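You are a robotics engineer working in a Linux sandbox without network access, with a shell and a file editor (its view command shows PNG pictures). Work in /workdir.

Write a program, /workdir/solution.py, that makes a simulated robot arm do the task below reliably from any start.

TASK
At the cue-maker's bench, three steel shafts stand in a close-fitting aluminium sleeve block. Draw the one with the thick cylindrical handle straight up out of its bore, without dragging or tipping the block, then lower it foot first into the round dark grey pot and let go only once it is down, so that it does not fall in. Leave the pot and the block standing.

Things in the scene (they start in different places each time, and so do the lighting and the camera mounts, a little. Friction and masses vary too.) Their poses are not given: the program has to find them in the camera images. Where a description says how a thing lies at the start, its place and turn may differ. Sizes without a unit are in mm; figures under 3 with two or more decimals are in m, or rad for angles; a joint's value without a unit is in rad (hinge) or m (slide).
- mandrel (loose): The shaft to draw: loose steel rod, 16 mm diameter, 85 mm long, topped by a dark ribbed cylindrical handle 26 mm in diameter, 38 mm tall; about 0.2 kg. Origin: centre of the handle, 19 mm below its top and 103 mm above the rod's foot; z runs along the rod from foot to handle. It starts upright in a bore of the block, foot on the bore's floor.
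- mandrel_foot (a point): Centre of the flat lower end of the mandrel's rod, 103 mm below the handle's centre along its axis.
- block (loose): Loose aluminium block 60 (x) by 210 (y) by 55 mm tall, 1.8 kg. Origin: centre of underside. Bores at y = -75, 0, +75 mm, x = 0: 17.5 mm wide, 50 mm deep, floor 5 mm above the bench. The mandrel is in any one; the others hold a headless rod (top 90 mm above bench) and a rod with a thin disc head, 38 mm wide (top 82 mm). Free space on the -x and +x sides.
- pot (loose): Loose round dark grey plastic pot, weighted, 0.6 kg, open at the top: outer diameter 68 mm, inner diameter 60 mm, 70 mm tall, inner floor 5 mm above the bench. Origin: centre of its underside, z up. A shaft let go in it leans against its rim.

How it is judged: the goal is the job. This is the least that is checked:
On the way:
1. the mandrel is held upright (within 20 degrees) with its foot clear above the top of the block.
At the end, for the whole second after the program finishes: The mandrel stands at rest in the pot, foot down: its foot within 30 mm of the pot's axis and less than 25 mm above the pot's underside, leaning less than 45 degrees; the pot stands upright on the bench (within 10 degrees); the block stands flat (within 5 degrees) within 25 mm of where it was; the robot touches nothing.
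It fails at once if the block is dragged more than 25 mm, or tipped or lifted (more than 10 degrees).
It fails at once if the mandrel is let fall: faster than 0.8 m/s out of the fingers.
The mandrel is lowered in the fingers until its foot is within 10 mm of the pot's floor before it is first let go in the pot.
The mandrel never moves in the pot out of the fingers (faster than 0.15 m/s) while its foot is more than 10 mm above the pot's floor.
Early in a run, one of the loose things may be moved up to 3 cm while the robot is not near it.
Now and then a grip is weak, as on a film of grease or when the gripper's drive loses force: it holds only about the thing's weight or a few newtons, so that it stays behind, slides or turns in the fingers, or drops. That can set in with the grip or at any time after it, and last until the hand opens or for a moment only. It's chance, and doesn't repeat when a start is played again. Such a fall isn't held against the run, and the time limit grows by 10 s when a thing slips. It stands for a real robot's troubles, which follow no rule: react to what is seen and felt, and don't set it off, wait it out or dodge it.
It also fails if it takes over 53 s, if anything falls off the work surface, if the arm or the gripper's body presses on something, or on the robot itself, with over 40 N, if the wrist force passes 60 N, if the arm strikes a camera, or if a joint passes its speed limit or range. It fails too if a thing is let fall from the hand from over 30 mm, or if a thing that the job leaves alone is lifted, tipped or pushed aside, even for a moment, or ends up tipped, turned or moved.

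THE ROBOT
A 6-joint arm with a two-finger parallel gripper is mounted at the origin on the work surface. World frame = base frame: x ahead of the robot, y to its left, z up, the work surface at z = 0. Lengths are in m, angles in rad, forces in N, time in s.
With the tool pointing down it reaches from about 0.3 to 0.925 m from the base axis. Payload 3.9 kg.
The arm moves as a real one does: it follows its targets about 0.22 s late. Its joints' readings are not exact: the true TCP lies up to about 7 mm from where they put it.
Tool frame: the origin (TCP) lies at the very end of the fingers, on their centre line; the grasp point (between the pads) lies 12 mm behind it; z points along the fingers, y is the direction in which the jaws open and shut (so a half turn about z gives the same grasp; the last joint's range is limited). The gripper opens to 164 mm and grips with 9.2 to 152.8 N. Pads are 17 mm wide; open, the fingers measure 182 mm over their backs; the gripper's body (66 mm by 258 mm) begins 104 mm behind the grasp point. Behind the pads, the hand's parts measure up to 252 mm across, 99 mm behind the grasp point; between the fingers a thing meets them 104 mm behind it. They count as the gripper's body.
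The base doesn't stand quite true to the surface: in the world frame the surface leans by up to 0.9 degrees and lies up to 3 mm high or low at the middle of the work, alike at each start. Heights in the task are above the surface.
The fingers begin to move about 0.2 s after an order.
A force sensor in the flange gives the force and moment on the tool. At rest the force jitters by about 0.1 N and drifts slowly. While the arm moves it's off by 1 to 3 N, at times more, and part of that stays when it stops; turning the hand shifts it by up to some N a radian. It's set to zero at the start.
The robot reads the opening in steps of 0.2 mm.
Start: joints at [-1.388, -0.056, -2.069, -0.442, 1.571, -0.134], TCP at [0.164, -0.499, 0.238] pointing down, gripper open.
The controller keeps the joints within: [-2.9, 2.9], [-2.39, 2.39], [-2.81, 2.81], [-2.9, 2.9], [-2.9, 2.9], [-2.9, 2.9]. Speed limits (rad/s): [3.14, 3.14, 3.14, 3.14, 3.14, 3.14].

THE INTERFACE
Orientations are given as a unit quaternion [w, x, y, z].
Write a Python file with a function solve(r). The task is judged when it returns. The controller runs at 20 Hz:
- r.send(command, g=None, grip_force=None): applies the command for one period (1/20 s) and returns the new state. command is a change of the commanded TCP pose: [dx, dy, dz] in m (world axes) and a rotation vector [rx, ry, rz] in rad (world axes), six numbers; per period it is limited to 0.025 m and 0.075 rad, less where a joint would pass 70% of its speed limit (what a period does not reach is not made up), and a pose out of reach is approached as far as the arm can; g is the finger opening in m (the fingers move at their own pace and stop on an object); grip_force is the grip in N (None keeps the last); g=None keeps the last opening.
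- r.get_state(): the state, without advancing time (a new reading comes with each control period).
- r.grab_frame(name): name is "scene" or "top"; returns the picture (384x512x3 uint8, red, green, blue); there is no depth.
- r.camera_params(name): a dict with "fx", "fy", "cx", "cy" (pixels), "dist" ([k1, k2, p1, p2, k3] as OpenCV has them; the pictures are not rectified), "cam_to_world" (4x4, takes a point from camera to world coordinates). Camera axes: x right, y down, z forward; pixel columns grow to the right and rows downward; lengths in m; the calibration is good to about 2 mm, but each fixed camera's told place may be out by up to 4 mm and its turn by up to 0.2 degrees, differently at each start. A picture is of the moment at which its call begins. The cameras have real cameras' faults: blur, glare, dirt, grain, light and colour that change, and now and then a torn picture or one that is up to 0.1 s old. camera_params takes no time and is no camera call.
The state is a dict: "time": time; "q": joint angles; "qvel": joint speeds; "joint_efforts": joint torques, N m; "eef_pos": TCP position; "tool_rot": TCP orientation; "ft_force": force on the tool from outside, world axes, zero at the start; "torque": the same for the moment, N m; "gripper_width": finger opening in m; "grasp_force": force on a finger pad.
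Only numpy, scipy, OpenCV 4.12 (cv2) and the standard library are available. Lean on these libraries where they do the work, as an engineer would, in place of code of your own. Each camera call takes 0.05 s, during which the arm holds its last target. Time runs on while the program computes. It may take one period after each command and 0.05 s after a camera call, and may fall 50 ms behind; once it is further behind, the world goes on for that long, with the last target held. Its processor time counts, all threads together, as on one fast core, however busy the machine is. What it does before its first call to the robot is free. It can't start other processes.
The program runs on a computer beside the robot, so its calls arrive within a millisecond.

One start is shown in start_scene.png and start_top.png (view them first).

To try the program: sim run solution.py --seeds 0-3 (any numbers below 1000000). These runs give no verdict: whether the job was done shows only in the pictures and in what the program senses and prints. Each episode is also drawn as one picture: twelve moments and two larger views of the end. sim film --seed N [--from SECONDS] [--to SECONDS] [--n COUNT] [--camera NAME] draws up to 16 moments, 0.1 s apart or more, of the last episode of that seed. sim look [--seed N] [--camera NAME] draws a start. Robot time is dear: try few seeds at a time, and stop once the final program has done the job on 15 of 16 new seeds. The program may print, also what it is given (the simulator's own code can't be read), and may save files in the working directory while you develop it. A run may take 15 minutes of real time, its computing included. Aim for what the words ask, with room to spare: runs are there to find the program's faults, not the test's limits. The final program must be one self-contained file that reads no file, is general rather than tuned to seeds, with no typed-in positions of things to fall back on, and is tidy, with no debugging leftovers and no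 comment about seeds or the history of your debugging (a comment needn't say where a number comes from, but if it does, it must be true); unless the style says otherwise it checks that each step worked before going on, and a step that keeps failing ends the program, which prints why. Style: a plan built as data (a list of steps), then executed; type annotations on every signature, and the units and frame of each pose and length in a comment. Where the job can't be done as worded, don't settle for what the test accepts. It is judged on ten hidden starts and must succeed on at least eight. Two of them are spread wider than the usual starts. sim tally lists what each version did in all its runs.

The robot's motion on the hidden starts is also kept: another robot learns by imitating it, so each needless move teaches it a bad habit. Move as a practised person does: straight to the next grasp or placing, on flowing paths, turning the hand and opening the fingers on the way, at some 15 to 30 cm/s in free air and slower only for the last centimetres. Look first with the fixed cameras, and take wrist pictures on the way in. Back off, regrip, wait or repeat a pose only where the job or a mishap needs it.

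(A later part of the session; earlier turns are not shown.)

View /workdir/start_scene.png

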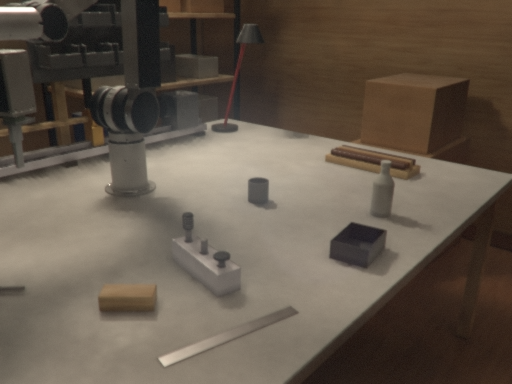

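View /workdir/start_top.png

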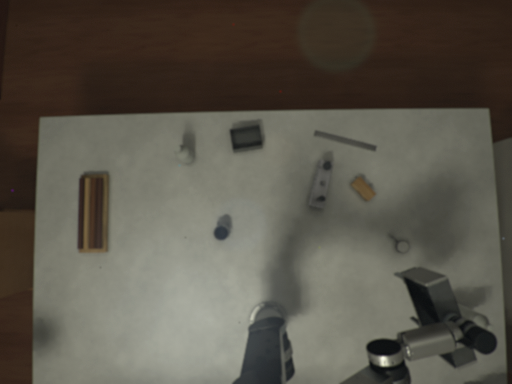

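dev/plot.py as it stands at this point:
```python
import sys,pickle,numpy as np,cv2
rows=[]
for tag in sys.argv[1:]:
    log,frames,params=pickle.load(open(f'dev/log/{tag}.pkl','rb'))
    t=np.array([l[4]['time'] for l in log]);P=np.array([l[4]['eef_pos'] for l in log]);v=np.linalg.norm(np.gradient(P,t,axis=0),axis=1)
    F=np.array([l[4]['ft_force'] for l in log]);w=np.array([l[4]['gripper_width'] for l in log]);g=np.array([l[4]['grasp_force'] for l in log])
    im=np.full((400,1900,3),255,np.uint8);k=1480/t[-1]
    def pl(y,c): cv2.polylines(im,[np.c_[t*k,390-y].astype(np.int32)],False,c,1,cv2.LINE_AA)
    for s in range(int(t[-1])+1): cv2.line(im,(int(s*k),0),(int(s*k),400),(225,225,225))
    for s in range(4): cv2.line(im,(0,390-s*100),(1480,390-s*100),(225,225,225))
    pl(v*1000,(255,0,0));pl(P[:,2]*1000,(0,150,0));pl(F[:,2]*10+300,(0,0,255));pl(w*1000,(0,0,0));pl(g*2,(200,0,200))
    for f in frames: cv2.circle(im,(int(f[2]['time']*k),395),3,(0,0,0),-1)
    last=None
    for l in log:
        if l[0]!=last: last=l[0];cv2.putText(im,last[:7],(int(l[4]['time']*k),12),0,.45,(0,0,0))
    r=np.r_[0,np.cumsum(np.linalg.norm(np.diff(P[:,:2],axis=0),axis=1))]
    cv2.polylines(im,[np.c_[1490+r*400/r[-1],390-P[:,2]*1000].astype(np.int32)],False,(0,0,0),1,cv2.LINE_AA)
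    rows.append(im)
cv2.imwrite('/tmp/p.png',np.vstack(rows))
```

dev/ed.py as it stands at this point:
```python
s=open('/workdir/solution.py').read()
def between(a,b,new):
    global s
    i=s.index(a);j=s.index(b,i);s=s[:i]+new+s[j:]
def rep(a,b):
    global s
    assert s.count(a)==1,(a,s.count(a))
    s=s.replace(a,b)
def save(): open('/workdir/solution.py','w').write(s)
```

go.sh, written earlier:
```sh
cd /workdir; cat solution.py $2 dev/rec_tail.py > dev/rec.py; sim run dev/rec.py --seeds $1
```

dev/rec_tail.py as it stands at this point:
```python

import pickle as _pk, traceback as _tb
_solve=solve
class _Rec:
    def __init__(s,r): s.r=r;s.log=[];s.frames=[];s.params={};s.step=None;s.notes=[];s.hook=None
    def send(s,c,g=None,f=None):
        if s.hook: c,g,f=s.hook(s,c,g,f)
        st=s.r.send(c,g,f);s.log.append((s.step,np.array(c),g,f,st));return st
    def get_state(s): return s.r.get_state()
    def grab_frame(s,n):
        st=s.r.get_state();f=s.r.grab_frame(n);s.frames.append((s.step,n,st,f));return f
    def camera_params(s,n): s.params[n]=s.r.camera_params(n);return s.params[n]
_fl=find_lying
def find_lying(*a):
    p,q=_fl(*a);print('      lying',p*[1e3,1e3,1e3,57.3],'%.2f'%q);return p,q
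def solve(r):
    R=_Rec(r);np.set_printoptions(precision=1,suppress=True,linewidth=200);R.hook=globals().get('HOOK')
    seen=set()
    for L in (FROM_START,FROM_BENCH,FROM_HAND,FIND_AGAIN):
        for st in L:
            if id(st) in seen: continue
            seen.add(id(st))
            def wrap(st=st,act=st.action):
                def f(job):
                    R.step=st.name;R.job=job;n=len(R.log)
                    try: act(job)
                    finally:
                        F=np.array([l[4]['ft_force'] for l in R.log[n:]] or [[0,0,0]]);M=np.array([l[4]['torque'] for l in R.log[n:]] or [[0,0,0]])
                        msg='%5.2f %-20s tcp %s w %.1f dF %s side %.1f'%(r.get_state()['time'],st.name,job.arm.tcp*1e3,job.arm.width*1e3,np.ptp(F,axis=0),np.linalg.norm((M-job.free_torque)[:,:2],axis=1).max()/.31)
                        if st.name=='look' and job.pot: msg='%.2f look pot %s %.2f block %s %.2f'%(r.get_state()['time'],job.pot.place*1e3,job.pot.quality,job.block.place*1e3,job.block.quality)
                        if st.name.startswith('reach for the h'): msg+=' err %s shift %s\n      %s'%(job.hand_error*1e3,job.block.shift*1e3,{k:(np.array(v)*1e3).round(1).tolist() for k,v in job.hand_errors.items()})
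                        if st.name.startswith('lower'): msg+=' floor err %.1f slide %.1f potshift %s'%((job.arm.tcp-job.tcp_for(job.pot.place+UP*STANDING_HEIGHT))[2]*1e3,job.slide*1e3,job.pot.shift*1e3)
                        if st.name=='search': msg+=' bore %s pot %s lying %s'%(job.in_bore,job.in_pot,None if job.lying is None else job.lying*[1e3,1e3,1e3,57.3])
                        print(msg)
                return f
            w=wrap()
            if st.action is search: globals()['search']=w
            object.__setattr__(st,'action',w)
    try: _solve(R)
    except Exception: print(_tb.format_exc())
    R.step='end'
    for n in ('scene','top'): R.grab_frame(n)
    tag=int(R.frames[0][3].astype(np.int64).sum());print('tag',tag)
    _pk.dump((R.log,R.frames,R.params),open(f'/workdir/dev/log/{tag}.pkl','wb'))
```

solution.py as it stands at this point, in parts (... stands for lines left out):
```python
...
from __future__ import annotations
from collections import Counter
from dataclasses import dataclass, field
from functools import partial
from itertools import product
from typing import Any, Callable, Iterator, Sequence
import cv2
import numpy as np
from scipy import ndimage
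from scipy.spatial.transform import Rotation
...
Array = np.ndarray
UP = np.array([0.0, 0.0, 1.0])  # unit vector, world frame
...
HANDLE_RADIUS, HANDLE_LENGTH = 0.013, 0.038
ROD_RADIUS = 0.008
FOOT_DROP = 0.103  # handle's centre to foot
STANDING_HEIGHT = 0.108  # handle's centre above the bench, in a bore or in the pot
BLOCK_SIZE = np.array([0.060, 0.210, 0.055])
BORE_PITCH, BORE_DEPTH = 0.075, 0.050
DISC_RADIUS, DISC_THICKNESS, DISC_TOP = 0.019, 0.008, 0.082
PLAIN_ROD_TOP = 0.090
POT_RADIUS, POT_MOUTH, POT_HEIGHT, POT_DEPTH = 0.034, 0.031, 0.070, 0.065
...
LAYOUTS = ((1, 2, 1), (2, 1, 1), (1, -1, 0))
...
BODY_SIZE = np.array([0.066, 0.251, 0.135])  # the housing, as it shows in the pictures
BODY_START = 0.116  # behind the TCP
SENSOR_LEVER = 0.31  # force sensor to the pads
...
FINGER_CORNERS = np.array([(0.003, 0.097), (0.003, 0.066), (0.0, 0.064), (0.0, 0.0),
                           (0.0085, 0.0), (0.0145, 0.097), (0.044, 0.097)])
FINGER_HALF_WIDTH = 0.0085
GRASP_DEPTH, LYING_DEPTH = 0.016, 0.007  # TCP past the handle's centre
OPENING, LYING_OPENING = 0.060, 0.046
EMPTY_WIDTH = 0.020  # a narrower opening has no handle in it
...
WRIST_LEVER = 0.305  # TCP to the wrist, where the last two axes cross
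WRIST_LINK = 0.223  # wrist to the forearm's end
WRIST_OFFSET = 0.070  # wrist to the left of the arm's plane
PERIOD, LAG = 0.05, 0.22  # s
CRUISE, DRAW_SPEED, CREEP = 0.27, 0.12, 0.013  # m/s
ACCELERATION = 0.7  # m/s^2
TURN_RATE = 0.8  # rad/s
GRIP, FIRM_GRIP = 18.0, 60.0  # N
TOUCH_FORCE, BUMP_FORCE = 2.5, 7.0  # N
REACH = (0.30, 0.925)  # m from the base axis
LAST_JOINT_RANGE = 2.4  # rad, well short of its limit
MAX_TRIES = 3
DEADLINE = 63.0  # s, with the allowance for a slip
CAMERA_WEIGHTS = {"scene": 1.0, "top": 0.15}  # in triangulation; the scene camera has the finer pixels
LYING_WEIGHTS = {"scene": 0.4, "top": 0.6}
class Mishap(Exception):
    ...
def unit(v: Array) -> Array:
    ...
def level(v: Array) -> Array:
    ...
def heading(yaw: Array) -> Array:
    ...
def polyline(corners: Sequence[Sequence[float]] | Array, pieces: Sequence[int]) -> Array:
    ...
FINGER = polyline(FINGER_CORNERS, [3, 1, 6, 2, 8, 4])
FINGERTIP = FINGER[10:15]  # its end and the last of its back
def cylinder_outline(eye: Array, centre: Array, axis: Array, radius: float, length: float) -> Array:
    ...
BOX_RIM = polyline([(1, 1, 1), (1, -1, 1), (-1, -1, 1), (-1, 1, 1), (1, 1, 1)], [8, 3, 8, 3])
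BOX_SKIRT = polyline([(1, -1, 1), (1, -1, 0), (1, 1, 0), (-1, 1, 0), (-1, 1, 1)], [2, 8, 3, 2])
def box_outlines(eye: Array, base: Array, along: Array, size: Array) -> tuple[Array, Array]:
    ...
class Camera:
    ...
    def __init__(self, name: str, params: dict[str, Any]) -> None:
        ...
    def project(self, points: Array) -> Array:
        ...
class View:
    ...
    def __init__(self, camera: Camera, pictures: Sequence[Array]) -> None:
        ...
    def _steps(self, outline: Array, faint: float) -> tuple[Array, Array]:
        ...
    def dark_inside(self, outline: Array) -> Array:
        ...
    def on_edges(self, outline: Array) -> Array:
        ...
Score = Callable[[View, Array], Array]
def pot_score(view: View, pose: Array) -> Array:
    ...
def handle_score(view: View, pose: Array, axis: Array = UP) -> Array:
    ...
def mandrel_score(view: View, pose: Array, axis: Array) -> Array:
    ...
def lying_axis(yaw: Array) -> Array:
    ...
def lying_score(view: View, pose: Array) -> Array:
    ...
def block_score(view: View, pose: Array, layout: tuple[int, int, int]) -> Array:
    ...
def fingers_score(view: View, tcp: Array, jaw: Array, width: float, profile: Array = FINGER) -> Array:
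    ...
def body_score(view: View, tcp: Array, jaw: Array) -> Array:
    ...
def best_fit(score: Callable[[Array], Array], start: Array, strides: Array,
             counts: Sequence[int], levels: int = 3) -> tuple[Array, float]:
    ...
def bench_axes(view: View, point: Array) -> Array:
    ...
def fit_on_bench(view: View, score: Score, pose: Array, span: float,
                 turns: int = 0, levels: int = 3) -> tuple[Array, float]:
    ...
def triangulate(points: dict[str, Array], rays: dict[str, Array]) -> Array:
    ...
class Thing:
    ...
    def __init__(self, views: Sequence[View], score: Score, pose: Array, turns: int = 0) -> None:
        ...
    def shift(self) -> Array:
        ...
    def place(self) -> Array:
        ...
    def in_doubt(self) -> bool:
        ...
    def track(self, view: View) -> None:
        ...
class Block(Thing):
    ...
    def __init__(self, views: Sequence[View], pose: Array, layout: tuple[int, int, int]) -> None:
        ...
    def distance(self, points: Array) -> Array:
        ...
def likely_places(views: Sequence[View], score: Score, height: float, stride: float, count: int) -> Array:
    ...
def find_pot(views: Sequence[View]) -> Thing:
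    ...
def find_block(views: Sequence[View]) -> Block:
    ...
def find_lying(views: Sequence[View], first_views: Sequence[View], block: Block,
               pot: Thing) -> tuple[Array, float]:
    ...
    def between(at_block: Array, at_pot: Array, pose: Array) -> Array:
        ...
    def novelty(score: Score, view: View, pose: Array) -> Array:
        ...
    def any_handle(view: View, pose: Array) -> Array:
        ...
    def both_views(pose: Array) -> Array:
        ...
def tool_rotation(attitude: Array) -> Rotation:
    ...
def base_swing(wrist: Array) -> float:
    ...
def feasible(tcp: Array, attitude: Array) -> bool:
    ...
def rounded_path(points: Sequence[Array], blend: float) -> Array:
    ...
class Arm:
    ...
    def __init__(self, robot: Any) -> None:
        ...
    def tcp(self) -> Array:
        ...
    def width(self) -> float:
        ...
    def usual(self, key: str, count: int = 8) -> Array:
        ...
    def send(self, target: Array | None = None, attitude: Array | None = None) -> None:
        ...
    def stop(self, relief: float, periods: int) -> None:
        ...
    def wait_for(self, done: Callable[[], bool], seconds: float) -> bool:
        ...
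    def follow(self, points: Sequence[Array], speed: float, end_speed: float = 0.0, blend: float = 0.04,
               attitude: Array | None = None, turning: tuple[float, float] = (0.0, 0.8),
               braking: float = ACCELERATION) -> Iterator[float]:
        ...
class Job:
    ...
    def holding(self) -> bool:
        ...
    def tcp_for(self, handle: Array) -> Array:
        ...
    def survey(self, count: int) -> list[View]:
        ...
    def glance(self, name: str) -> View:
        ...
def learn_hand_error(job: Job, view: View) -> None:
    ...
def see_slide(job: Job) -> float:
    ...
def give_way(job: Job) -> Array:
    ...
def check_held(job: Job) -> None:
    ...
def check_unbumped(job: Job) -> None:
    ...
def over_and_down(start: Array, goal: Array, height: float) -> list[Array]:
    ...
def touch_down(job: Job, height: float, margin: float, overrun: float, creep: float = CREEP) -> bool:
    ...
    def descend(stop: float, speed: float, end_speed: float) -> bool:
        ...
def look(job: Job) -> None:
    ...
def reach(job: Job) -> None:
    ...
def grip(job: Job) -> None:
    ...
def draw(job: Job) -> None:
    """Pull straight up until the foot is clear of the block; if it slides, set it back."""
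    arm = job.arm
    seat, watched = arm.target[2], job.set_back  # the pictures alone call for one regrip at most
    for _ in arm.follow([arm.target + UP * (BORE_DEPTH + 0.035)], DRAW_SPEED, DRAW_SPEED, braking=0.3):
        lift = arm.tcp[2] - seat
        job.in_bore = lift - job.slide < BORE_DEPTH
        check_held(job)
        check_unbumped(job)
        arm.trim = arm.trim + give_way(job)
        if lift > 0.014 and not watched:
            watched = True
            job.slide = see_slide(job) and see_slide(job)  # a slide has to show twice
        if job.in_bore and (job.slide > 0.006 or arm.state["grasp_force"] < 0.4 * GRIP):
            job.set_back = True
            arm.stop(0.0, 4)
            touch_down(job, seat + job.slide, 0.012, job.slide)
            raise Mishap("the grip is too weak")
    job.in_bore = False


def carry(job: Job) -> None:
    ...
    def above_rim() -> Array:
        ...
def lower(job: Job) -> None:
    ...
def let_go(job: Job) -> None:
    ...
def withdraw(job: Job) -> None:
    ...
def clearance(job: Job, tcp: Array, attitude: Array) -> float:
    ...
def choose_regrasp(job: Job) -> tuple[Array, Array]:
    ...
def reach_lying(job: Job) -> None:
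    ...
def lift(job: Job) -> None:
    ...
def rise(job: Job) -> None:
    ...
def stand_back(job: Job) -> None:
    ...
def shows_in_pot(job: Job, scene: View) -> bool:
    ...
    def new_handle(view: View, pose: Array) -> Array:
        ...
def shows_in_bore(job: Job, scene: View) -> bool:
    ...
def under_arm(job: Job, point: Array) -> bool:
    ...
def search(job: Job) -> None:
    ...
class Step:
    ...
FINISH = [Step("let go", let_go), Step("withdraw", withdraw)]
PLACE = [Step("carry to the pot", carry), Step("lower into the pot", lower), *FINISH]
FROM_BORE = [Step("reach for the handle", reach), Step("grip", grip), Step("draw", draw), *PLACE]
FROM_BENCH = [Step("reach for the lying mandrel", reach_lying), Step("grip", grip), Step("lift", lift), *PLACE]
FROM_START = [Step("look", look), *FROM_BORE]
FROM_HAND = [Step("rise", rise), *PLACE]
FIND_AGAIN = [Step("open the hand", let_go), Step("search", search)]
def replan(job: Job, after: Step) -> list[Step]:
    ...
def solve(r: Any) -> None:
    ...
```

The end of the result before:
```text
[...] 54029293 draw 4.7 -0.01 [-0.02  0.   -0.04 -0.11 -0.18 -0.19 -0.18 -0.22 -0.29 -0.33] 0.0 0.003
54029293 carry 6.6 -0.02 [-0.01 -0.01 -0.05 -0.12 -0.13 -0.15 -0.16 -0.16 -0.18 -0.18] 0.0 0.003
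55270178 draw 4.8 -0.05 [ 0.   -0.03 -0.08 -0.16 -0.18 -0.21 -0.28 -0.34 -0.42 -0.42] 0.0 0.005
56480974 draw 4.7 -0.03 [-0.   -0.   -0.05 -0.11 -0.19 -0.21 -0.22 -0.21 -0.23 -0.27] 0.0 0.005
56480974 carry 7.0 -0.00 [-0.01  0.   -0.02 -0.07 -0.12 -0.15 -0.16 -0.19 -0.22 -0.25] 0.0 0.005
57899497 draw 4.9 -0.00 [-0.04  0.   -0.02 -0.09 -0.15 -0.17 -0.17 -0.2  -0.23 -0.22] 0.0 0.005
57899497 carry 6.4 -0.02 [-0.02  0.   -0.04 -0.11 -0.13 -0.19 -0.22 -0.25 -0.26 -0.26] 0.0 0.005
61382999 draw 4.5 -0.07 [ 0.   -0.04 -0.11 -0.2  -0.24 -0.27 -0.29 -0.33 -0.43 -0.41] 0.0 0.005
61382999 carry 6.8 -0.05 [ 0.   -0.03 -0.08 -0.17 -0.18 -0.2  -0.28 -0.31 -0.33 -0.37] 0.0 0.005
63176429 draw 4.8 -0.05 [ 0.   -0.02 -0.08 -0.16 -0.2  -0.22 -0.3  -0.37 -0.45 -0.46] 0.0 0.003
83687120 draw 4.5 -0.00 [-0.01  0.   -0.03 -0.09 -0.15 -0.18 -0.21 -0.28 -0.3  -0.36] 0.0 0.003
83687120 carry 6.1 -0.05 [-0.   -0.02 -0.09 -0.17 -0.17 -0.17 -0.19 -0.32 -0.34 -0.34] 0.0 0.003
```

```bash
cd /workdir; cat > dev/t10.py <<'E'
import sys,pickle,glob,types;sys.path.insert(0,'.')
from solution import *
np.set_printoptions(precision=1,suppress=True,linewidth=200)
for fn in sorted(glob.glob('dev/log/[0-9]*.pkl')):
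    log,frames,params=pickle.load(open(fn,'rb'))
    cams={c:Camera(c,params[c]) for c in params}
    V0=[View(cams[c],[f[3] for f in frames[:6] if f[1]==c]) for c in cams];B=find_block(V0)
    job=types.SimpleNamespace(cameras=cams,hand_errors={},hand_error=np.zeros(3),slide=0.)
    for st,c,s,f in frames:
        e=Rotation.from_quat(s['tool_rot'],scalar_first=True).as_euler('ZYX')
        job.arm=types.SimpleNamespace(tcp=s['eef_pos'],attitude=e[:2],width=s['gripper_width'])
        if st=='reach for the handle' and s['eef_pos'][2]<.17 and s['time']<5: learn_hand_error(job,View(cams[c],[f]))
    g={c:B.fits[c][0][:3]-np.median(job.hand_errors[c][-3:],0) for c in cams};r=[unit(B.origin-cams[c].eye) for c in cams]
    d=unit(level(r[0]))
    print(fn[8:16],'ray gap mm %.1f'%((g['top']-g['scene'])@unit(np.cross(*r))*1e3),'top depth samples',np.array(job.hand_errors['top'])@d*1e3)
E
python3 dev/t10.py
cat > dev/hook_stay.py <<'E'

_H={'n':0,'done':False}
def HOOK(s,c,g,f):
    if not hasattr(s,'raw'):
        s.raw=s.r
        class W:
            def __getattr__(w,k): return getattr(s.raw,k)
            def send(w,*a):
                st=dict(s.raw.send(*a))
                if not _H['done'] and st['gripper_width']<.0275: st['grasp_force']=18.
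                return st
        s.r=W()
    if s.step in('grip','draw') and not _H['done']: g=0.0268;_H['n']+=1
    elif _H['n']: _H['done']=True
    return c,g,f
E
cat > dev/hook_slide.py <<'E'

_H={'n':0}
def HOOK(s,c,g,f):
    if s.step=='carry to the pot':
        _H['n']+=1
        if _H['n']==10: g=0.030
    return c,g,f
E
bash dev/go.sh 12 dev/hook_stay.py | grep -v "{'scene"; bash dev/go.sh 13 dev/hook_slide.py | grep -v "{'scene";  bash dev/go.sh 3 dev/hook_drop.py | grep -v "{'scene"
```

```text
40080152 ray gap mm 4.0 top depth samples [-0.5 -0. ]
50321433 ray gap mm -1.2 top depth samples [6.5 4.7 5.1]
50882413 ray gap mm 4.0 top depth samples [-2.8  0.7]
51085877 ray gap mm 2.0 top depth samples [1.3 1.1]
51156051 ray gap mm 5.5 top depth samples [ 0.2 -0.9]
54029293 ray gap mm 2.1 top depth samples [-3.7 -2.6]
55270178 ray gap mm 2.6 top depth samples [-1.6 -1.6]
56480974 ray gap mm 1.3 top depth samples [-1.8 -0.7]
57899497 ray gap mm -2.5 top depth samples [-2.9 -3.5]
61382999 ray gap mm 0.5 top depth samples [-1.7 -1.9  1.9]
63176429 ray gap mm 0.2 top depth samples [5.6 4.1]
83687120 ray gap mm 0.5 top depth samples [-3.2 -3.5 -2.3]
seed 12: ran (14.82 s, 0.17 s of it while the program computed)
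  peaks (forces smoothed over 0.04 s; joint_speed as a share of its limit): {'wrist_N': 11.81, 'joint_speed': 0.22}
  printed:
    0.47 look pot [399.5 308.1  -7.8] 0.79 block [ 447.5 -201.7   98. ] 0.64
     3.48 reach for the handle tcp [ 443.1 -207.4   96.7] w 60.0 dF [3.4 2.5 1.5] side 0.7 err [ 4.8  5.7 -7.4] shift [0. 0. 0. 0.]
     4.08 grip                 tcp [ 442.8 -207.9   90. ] w 26.9 dF [0.4 0.6 0.4] side 0.2
     6.28 draw                 tcp [ 442.8 -207.9   89.6] w 26.7 dF [1.2 1.5 5.9] side 0.3
    6.3 s: 'draw' failed: the grip is too weak.
     6.58 open the hand        tcp [ 442.8 -207.9   87.3] w 36.1 dF [0.5 0.2 0.3] side 0.2
     6.58 search               tcp [ 442.8 -207.9   87.3] w 36.1 dF [0 0 0] side 0.1 bore True pot False lying None
     6.72 reach for the handle tcp [ 442.7 -207.9   87.2] w 56.3 dF [0.2 0.2 0.2] side 0.1 err [ 4.8  5.7 -7.4] shift [0. 0. 0. 0.]
     7.28 grip                 tcp [ 442.5 -207.7   89.6] w 25.5 dF [0.4 0.5 1.3] side 0.2
     8.07 draw                 tcp [ 443.  -208.   152.4] w 25.5 dF [1.1 0.6 2. ] side 0.2
    10.62 carry to the pot     tcp [385.  302.1 182.5] w 25.5 dF [1.8 4.  2.3] side 0.8
    12.32 lower into the pot   tcp [383.8 309.   93.5] w 25.5 dF [ 3.1  2.7 15. ] side 3.2 floor err 2.0 slide 0.0 potshift [-12.1   6.3   0.    0. ]
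    12.62 let go               tcp [381.8 307.8  93.4] w 34.9 dF [1.1 0.6 6.3] side 1.2
    13.43 withdraw             tcp [383.  308.5 154.9] w 60.0 dF [0.6 0.5 2.3] side 0.2
    Done: the mandrel is in the pot.
    tag 51192096
seed 12 drawn, picture: /workdir/pics/film_22_12.png
1 run
seed 13: ran (26.59 s, 0.44 s of it while the program computed)
  peaks (forces smoothed over 0.04 s; joint_speed as a share of its limit): {'wrist_N': 17.75, 'joint_speed': 0.31}
  printed:
    0.48 look pot [568.8 164.8  -0.7] 0.82 block [ 578.9 -114.2  103.5] 0.62
     3.98 reach for the handle tcp [ 577.1 -115.    92.5] w 60.0 dF [3.8 3.3 2.3] side 0.6 err [3.9 1.5 2.1] shift [0. 0. 0. 0.]
     4.53 grip                 tcp [ 575.7 -115.9   85.5] w 25.5 dF [0.6 0.6 1.5] side 0.1
     5.33 draw                 tcp [ 575.5 -115.9  147.2] w 25.3 dF [1.1 0.9 4.9] side 0.4
     6.23 carry to the pot     tcp [569.8   3.1 210.9] w 13.7 dF [1.6 3.  3.2] side 0.7
    6.2 s: 'carry to the pot' failed: the mandrel slipped out of the fingers.
     6.73 open the hand        tcp [564.3  56.1 216.7] w 38.8 dF [2.1 3.  0.8] side 0.8
          lying [ 524.1   13.9   10.3 -132. ] 0.46
          lying [ 524.1   15.    10.3 -132. ] 0.46
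     9.24 search               tcp [ 323.1 -276.7  237.8] w 60.0 dF [2.1 2.8 1.7] side 0.6 bore False pot False lying [ 524.1   15.    10.3 -132. ]
    15.84 reach for the lying mandrel tcp [522.7  15.6   1.4] w 45.9 dF [12.5  5.  17.1] side 7.0
    16.29 grip                 tcp [522.9  15.    3.2] w 25.7 dF [4.4 2.9 6. ] side 4.5
    20.14 lift                 tcp [521.2  15.5 213.1] w 25.7 dF [4.  5.6 3.4] side 4.6
    21.89 carry to the pot     tcp [557.7 135.  192.5] w 25.7 dF [1.7 5.3 3.1] side 7.7
    23.89 lower into the pot   tcp [559.9 141.8 108.1] w 25.7 dF [ 2.1  1.  10. ] side 7.7 floor err 6.6 slide 0.0 potshift [ -5.8 -27.2   0.    0. ]
    24.19 let go               tcp [558.1 141.8 108.3] w 35.1 dF [0.8 0.2 3.1] side 6.6
    25.19 withdraw             tcp [559.2 141.4 210.4] w 60.0 dF [0.9 1.7 3.1] side 6.9
    Done: the mandrel is in the pot.
    tag 61898440
seed 13 drawn, picture: /workdir/pics/film_23_13.png
1 run
seed 3: ran (24.31 s, 0.41 s of it while the program computed)
  peaks (forces smoothed over 0.04 s; joint_speed as a share of its limit): {'wrist_N': 14.91, 'joint_speed': 0.38}
  printed:
    0.41 look pot [641.7 227.2   1.5] 0.78 block [ 505.5 -135.9  103.4] 0.66
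     3.66 reach for the handle tcp [ 502.6 -137.4   95.4] w 60.0 dF [2.2 3.2 2.1] side 0.6 err [3.6 1.4 0.6] shift [0. 0. 0. 0.]
     4.21 grip                 tcp [ 502.  -137.9   87.5] w 25.5 dF [0.6 0.6 1.3] side 0.1
     5.01 draw                 tcp [ 501.7 -137.8  148.6] w 25.5 dF [1.3 1.7 5.7] side 1.9
     6.46 carry to the pot     tcp [610.5 106.1 214.1] w 31.0 dF [3.4 4.2 3.1] side 0.8
    6.5 s: 'carry to the pot' failed: the mandrel slipped out of the fingers.
     6.91 open the hand        tcp [633.1 159.8 224.6] w 38.4 dF [2.2 3.8 2. ] side 0.9
          lying [668.7 137.6  13.3  56. ] 0.63
          lying [669.2 138.1  13.3  56. ] 0.63
     9.46 search               tcp [ 395.4 -174.3  238.7] w 60.0 dF [2.1 3.1 1.5] side 0.5 bore False pot False lying [669.2 138.1  13.3  56. ]
    14.51 reach for the lying mandrel tcp [665.  135.1   3.6] w 45.9 dF [ 9.6  3.2 13.8] side 7.2
    14.96 grip                 tcp [664.2 135.    4.7] w 24.9 dF [4.  1.  7.3] side 4.2
    16.81 lift                 tcp [664.9 135.8 215. ] w 24.9 dF [2.3 1.1 3.1] side 4.2
    18.81 carry to the pot     tcp [658.8 226.8 197.4] w 24.9 dF [1.2 2.5 2.4] side 9.4
    21.46 lower into the pot   tcp [659.8 232.  105. ] w 25.5 dF [ 2.8  1.3 10.6] side 9.6 floor err -2.0 slide 0.0 potshift [21.5 -0.2  0.   0. ]
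    21.76 let go               tcp [658.7 231.9 105.2] w 34.7 dF [1.8 0.3 5.8] side 7.8
    22.91 withdraw             tcp [659.1 231.8 229.2] w 60.0 dF [1.5 1.3 3.5] side 8.2
    Done: the mandrel is in the pot.
    tag 55270178
seed 3 drawn, picture: /workdir/pics/film_24_3.png
1 run
```

View /workdir/pics/film_23_13.png

View /workdir/pics/film_24_3.png

```bash
cd /workdir; python3 dev/plot.py 51192096 61898440 55270178
```

View /tmp/p.png

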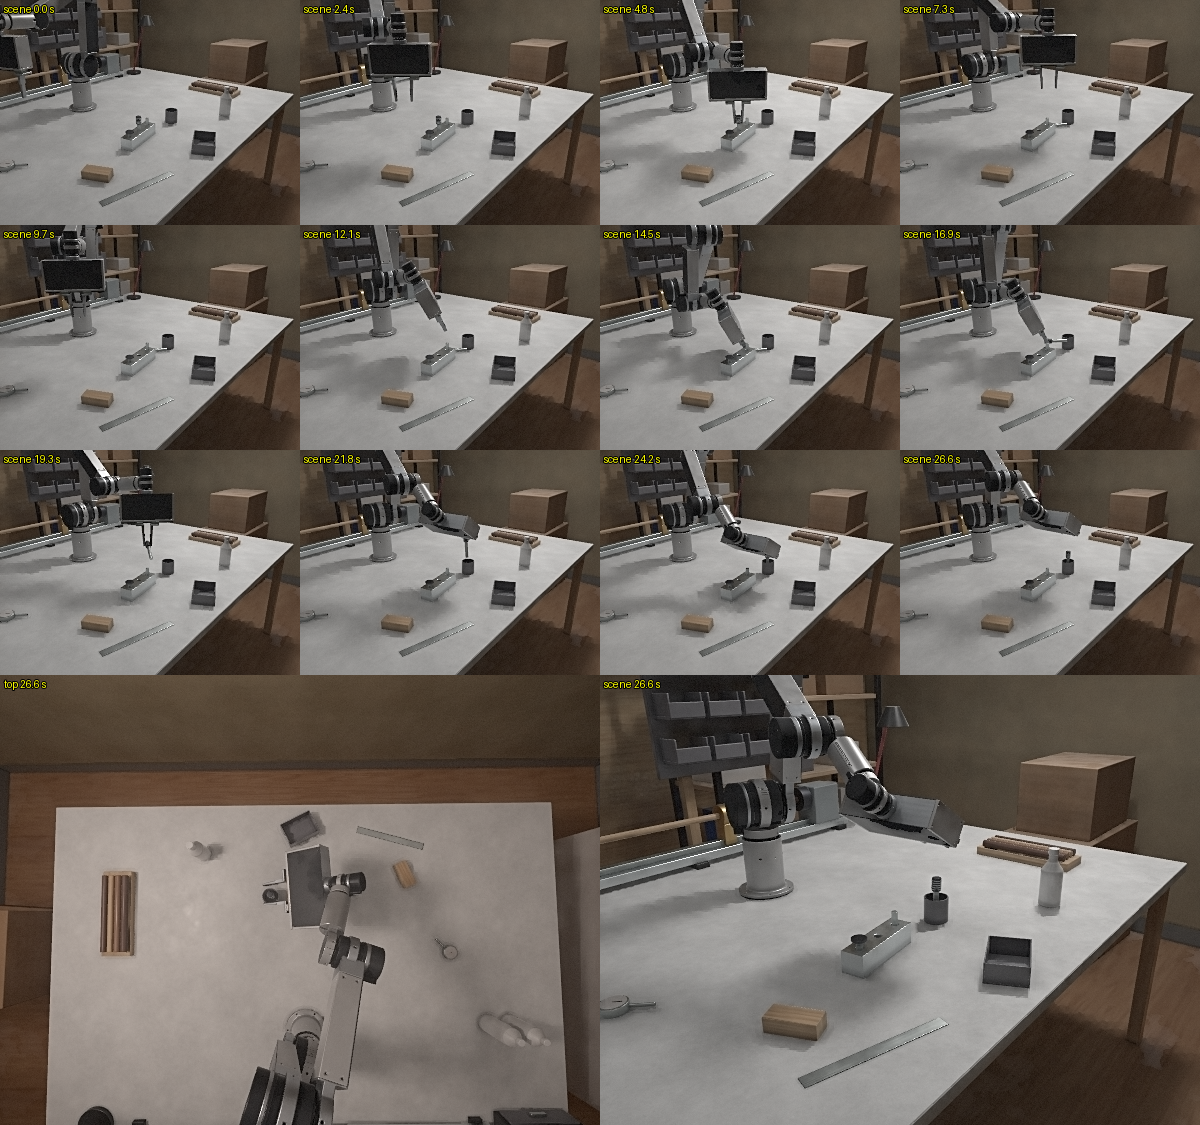

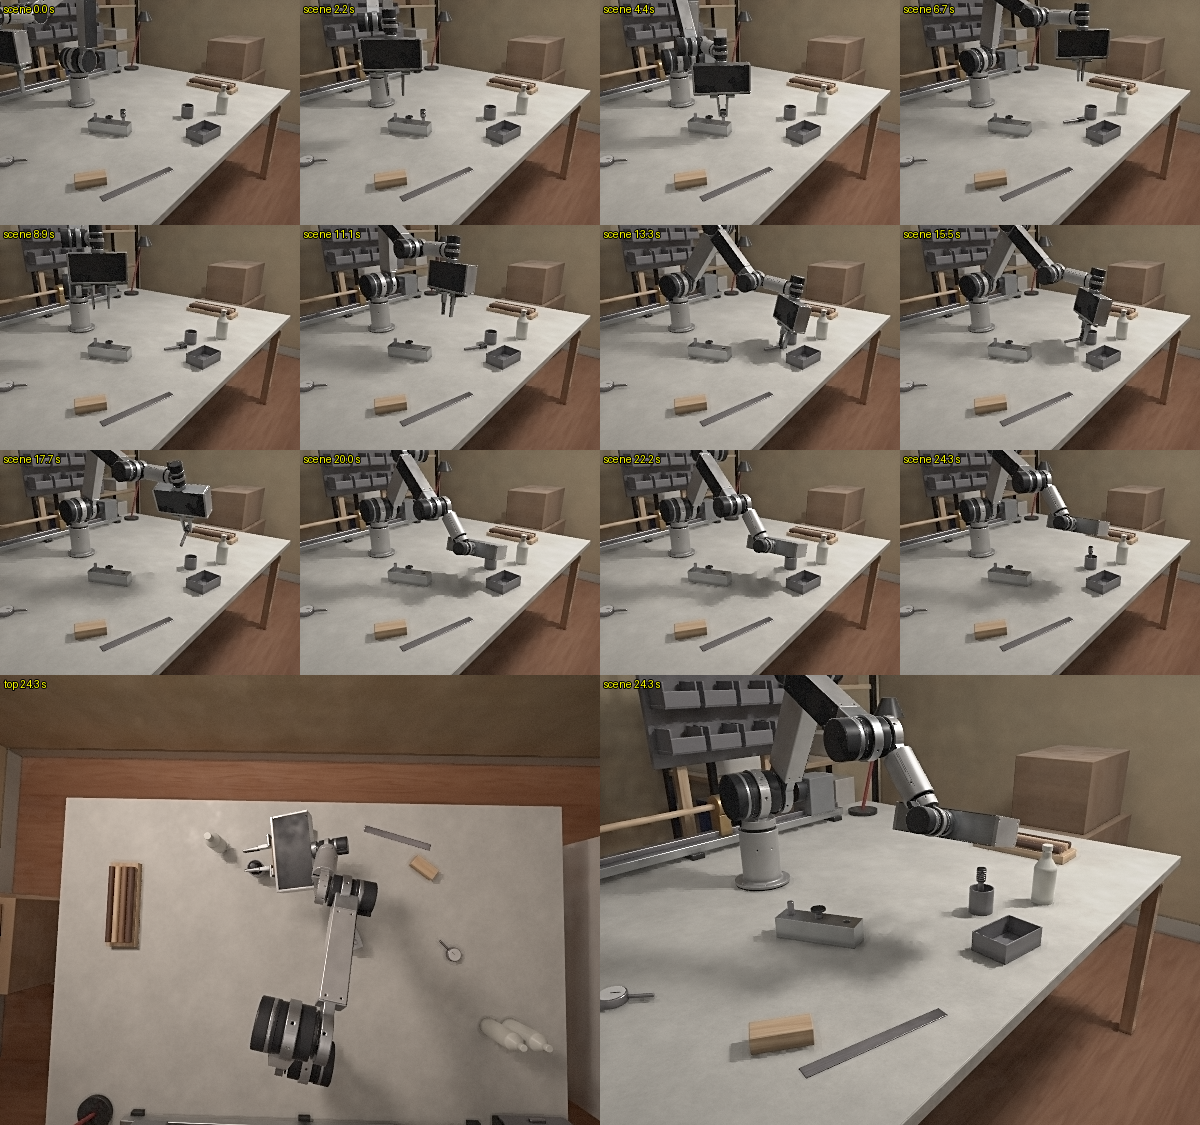

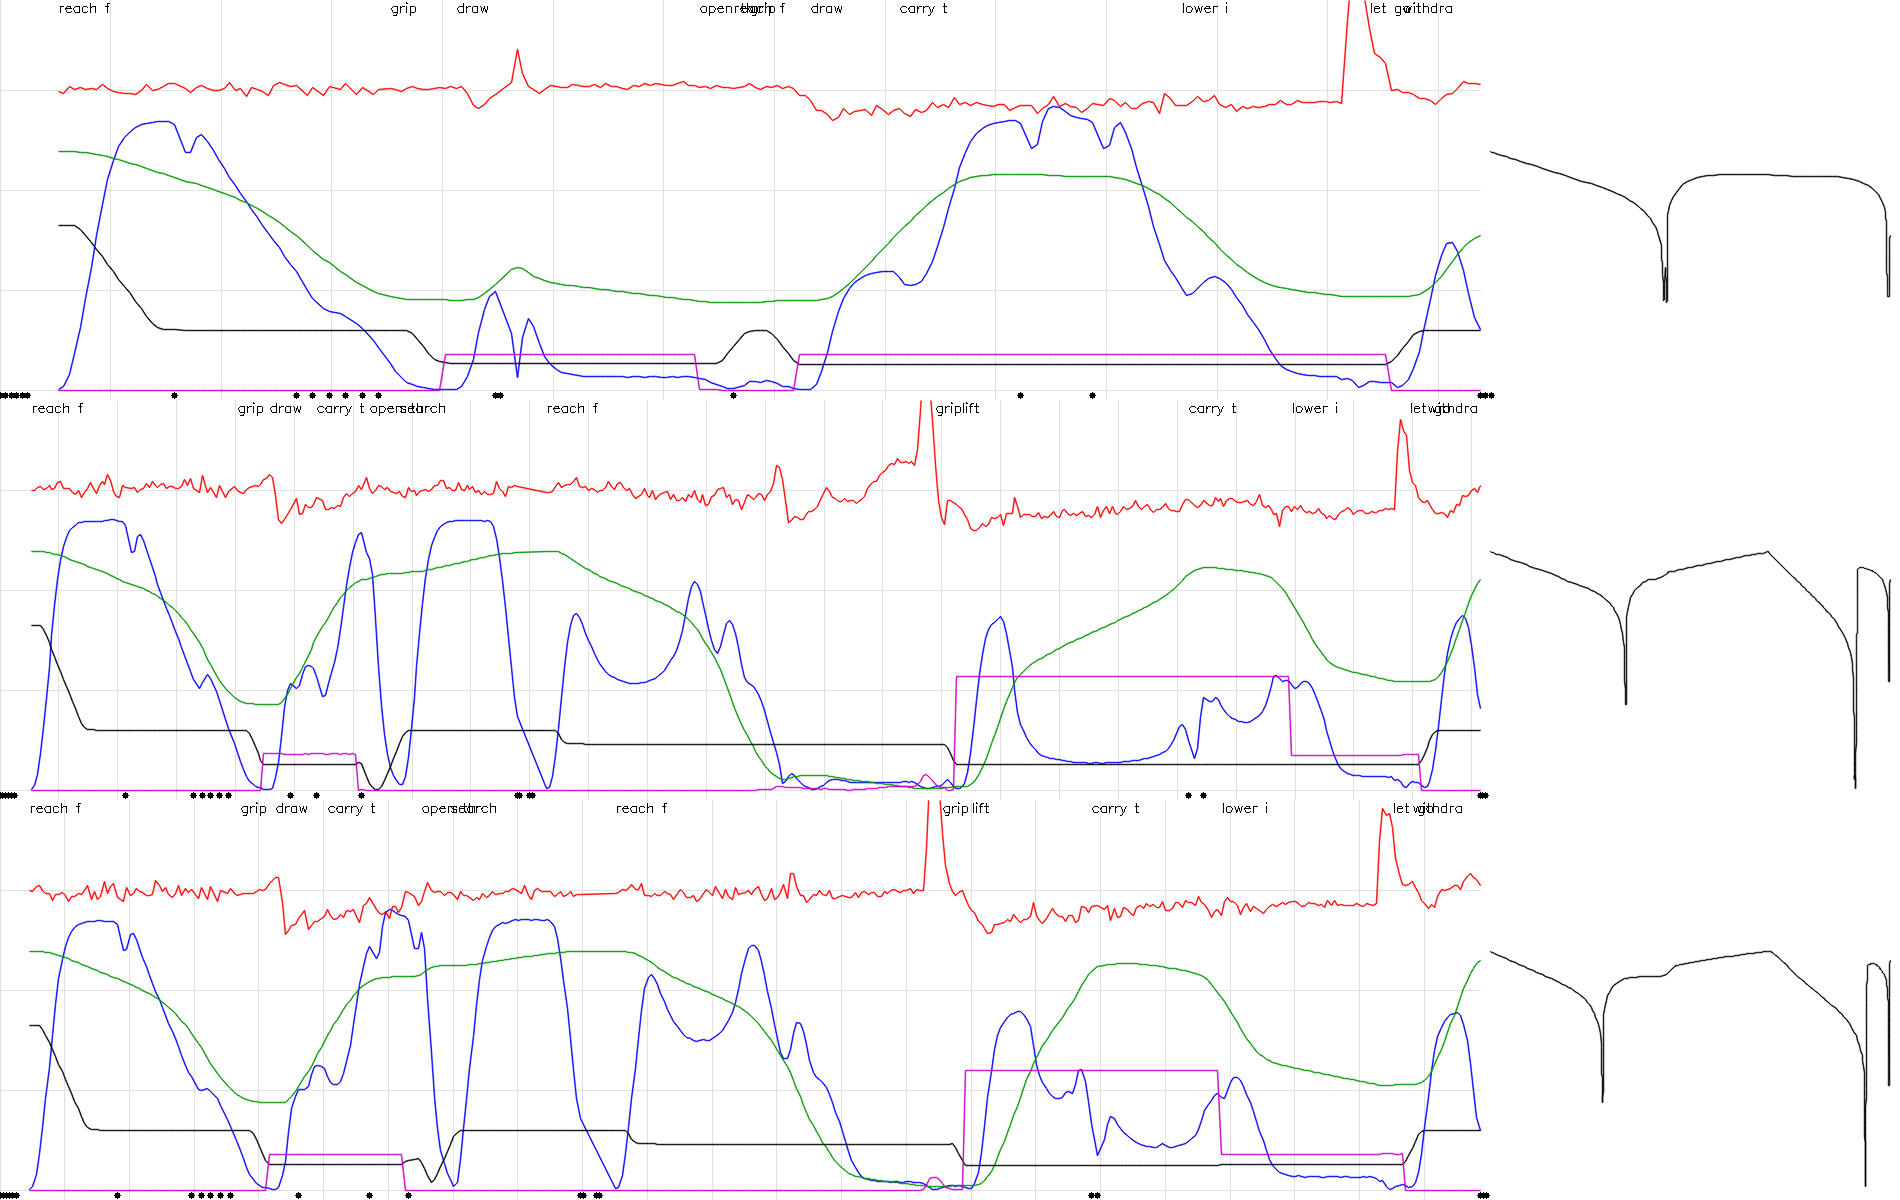

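```bash
cd /workdir; python3 - <<'E'
import sys;sys.path.insert(0,'dev')
from ed import *
rep("touch_down(job, seat + job.slide, 0.012, job.slide)","touch_down(job, seat + job.slide, 0.005, job.slide - 0.005, 3 * CREEP)")
save()
t=open('dev/rec_tail.py').read()
t=t.replace("    for n in ('scene','top'): R.grab_frame(n)\n","""    if R.job.pot:
        out=[]
        for i in range(6):
            v=View(R.job.cameras['scene'],[R.r.grab_frame('scene')]);p0=np.r_[R.job.pot.place+UP*.108,0];l=unit(np.cross(p0[:3]-v.eye,UP))
            q,sc=best_fit(partial(handle_score,v),p0,np.c_[np.array([l,UP])*.003,(0,0)],(15,4),4);out.append((q-p0)[:3]@l*1e3)
        print('      end lateral',np.array(out),'%.2f'%sc)
    for n in ('scene','top'): R.grab_frame(n)
""")
open('dev/rec_tail.py','w').write(t)
E
for s in 111 140 73 130 126; do bash dev/go.sh $s | grep -v "^1 run\|let go\|drawn"; done
```

```text
seed 111: ran (11.52 s, 0.17 s of it while the program computed)
  peaks (forces smoothed over 0.04 s; joint_speed as a share of its limit): {'wrist_N': 9.78, 'joint_speed': 0.25}
  printed:
    0.47 look pot [420.8 227.1   1.5] 0.85 block [ 377.6 -263.6  105.2] 0.70
     3.12 reach for the handle tcp [ 375.5 -265.6   95.6] w 60.0 dF [2.2 4.1 1.9] side 0.6 err [2.9 2.2 1.5] shift [0. 0. 0. 0.]
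          {'scene': [[1.5, 2.7, 0.8], [1.3, 2.6, 1.0], [1.4, 2.8, 1.0]], 'top': [[4.1, 3.7, -1.3], [5.0, 3.8, -1.4], [4.5, 3.4, -1.2]]}
     3.67 grip                 tcp [ 374.8 -266.3   88.4] w 25.5 dF [0.3 0.4 1.4] side 0.2
     4.47 draw                 tcp [ 374.6 -266.1  149.3] w 25.5 dF [1.8 1.7 4.9] side 1.9
     6.92 carry to the pot     tcp [393.4 226.8 182.7] w 25.5 dF [3.  4.9 2.1] side 1.0
     8.68 lower into the pot   tcp [394.1 234.6  92.9] w 25.5 dF [ 2.8  2.6 12. ] side 2.9 floor err 0.9 slide 0.0 potshift [-25.    9.7   0.    0. ]
     9.82 withdraw             tcp [393.5 234.4 163.7] w 60.0 dF [0.6 1.1 2.6] side 0.1
    Done: the mandrel is in the pot.
          end lateral [-6.2 -6.1 -6.2 -6.2 -6.2 -6.2] 0.70
    tag 70075473
seed 140: ran (14.02 s, 0.17 s of it while the program computed)
  peaks (forces smoothed over 0.04 s; joint_speed as a share of its limit): {'wrist_N': 17.43, 'joint_speed': 0.19}
  printed:
    0.47 look pot [536.2  52.2   2.6] 0.65 block [588.5 -53.  106.8] 0.63
     4.22 reach for the handle tcp [587.2 -58.7  97.5] w 60.0 dF [3.  2.1 2.3] side 0.6 err [1.7 5.5 1.1] shift [0. 0. 0. 0.]
          {'scene': [[2.8, 3.3, 2.1], [2.8, 3.3, 2.1], [2.5, 2.9, 1.6]], 'top': [[4.9, 8.0, -0.1], [3.9, 7.5, -0.2], [7.1, 9.2, -0.0]]}
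     4.78 grip                 tcp [587.1 -59.1  90.3] w 25.5 dF [0.6 0.4 1.4] side 0.2
     6.03 draw                 tcp [587.3 -59.2  93.6] w 25.5 dF [3.6 2.1 7.2] side 2.8
    6.0 s: 'draw' failed: the grip is too weak.
     6.33 open the hand        tcp [587.7 -59.2  87.8] w 34.9 dF [ 7.   1.8 20.1] side 6.7
     6.33 search               tcp [587.7 -59.2  87.8] w 34.9 dF [0 0 0] side 0.0 bore True pot False lying None
     6.47 reach for the handle tcp [587.4 -59.1  87.1] w 55.7 dF [0.1 0.1 0.1] side 0.0 err [1.7 5.5 1.1] shift [0. 0. 0. 0.]
          {'scene': [[2.8, 3.3, 2.1], [2.8, 3.3, 2.1], [2.5, 2.9, 1.6]], 'top': [[4.9, 8.0, -0.1], [3.9, 7.5, -0.2], [7.1, 9.2, -0.0]]}
     7.03 grip                 tcp [586.6 -58.9  89.7] w 25.7 dF [2.3 2.1 1.6] side 2.5
     7.83 draw                 tcp [587.3 -59.1 153. ] w 25.7 dF [1.  1.  1.8] side 0.9
     9.07 carry to the pot     tcp [534.   37.6 186.8] w 25.7 dF [2.  4.6 3.3] side 1.0
    11.18 lower into the pot   tcp [531.1  43.3  90. ] w 25.5 dF [ 3.1  1.3 12.3] side 2.9 floor err -3.5 slide 0.0 potshift [-4.6 -2.9  0.   0. ]
    12.32 withdraw             tcp [530.6  43.2 163.7] w 60.0 dF [1.  0.8 3.1] side 0.1
    Done: the mandrel is in the pot.
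          end lateral [-0.3 -1.  -0.3 -0.3 -0.3 -0.3] 0.69
    tag 55110883
seed 73: ran (12.64 s, 0.24 s of it while the program computed)
  peaks (forces smoothed over 0.04 s; joint_speed as a share of its limit): {'wrist_N': 11.13, 'joint_speed': 0.25}
  printed:
    0.54 look pot [375.6 221.3   0.5] 0.80 block [ 640.4 -110.   106.3] 0.50
     4.29 reach for the handle tcp [ 639.9 -112.7   82.3] w 60.0 dF [5.4 2.5 3.5] side 0.6 err [ 1.   2.3 16.5] shift [0. 0. 0. 0.]
          {'scene': [[-0.5, 5.6, 12.2], [-2.4, 6.9, 16.6]], 'top': [[0.9, -1.8, 0.3], [0.1, -1.6, 0.2], [4.2, 1.2, 0.6]]}
     4.84 grip                 tcp [ 639.7 -112.8   74.6] w 25.3 dF [2.2 1.8 2.4] side 1.8
     5.64 draw                 tcp [ 639.7 -113.   136.7] w 25.3 dF [3.3 1.1 5.6] side 2.1
     7.79 carry to the pot     tcp [383.2 196.5 165.5] w 25.3 dF [2.5 3.3 2.4] side 0.8
     9.69 lower into the pot   tcp [379.7 200.9  74.9] w 25.3 dF [ 3.3  1.5 14. ] side 3.0 floor err -1.1 slide 0.0 potshift [  3.9 -18.    0.    0. ]
    10.94 withdraw             tcp [379.1 200.7 162.8] w 60.0 dF [1.3 1.4 2.8] side 0.1
    Done: the mandrel is in the pot.
          end lateral [-4.7 -6.2 -6.2 -5.  -4.6 -4.6] 0.70
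    tag 48788422
seed 130: ran (12.47 s, 0.27 s of it while the program computed)
  peaks (forces smoothed over 0.04 s; joint_speed as a share of its limit): {'wrist_N': 6.98, 'joint_speed': 0.17}
  printed:
    0.57 look pot [623.5 286.8   3.7] 0.80 block [ 437.1 -337.4  101.5] 0.61
     3.22 reach for the handle tcp [ 434.6 -338.9   88.6] w 60.0 dF [3.8 2.9 2.6] side 0.6 err [2.9 1.7 3.9] shift [0. 0. 0. 0.]
          {'scene': [[0.3, 2.8, 3.5], [0.4, 2.7, 2.9], [0.8, 2.7, 1.8]], 'top': [[5.3, 3.4, -1.1], [4.7, 0.5, -0.2], [5.4, 4.4, -1.4]]}
     3.77 grip                 tcp [ 433.9 -339.1   81.9] w 25.5 dF [0.5 0.5 1.3] side 0.1
     4.57 draw                 tcp [ 433.7 -339.   143.2] w 25.5 dF [1.  2.9 4.8] side 2.4
     7.57 carry to the pot     tcp [631.2 252.9 180.1] w 25.5 dF [3.  4.  2.4] side 0.9
     9.62 lower into the pot   tcp [633.4 258.1  88.9] w 25.5 dF [1.9 1.5 9.7] side 2.1 floor err -2.9 slide 0.0 potshift [ 11.7 -26.7   0.    0. ]
    10.77 withdraw             tcp [633.  258.1 164.3] w 60.0 dF [0.8 1.1 3.1] side 0.1
    Done: the mandrel is in the pot.
          end lateral [-4.1 -4.1 -4.1 -4.1 -4.1 -4.1] 0.74
    tag 63167833
seed 126: ran (12.47 s, 0.23 s of it while the program computed)
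  peaks (forces smoothed over 0.04 s; joint_speed as a share of its limit): {'wrist_N': 11.21, 'joint_speed': 0.21}
  printed:
    0.53 look pot [414.5 245.8   8.2] 0.79 block [589.   60.6 114.1] 0.65
     4.67 reach for the handle tcp [584.8  56.   90.6] w 60.0 dF [2.6 3.  3.5] side 0.6 err [6.  2.7 9.3] shift [0. 0. 0. 0.]
          {'scene': [[1.9, 7.2, 14.4], [4.5, 6.6, 7.7], [5.2, 7.2, 7.5]], 'top': [[2.0, 3.6, 0.4], [-1.1, -3.0, -0.3], [-0.8, -3.0, -0.2]]}
     5.22 grip                 tcp [583.5  56.5  89.4] w 25.5 dF [0.8 0.4 0.8] side 0.5
     6.03 draw                 tcp [583.5  56.8 151.1] w 25.5 dF [2.9 1.  4.7] side 2.4
     7.62 carry to the pot     tcp [410.4 249.7 182.2] w 25.5 dF [2.6 3.4 1.9] side 0.8
     9.57 lower into the pot   tcp [406.4 255.   89.5] w 25.5 dF [ 3.7  2.5 15.1] side 3.5 floor err -1.5 slide 0.0 potshift [-3.4 11.7  0.   0. ]
    10.78 withdraw             tcp [405.8 254.6 170.1] w 60.0 dF [1.1 1.1 2.8] side 0.1
    Done: the mandrel is in the pot.
          end lateral [-0.4 -0.4 -0.3 -0.4 -0.4 -0.7] 0.70
    tag 62392802
```

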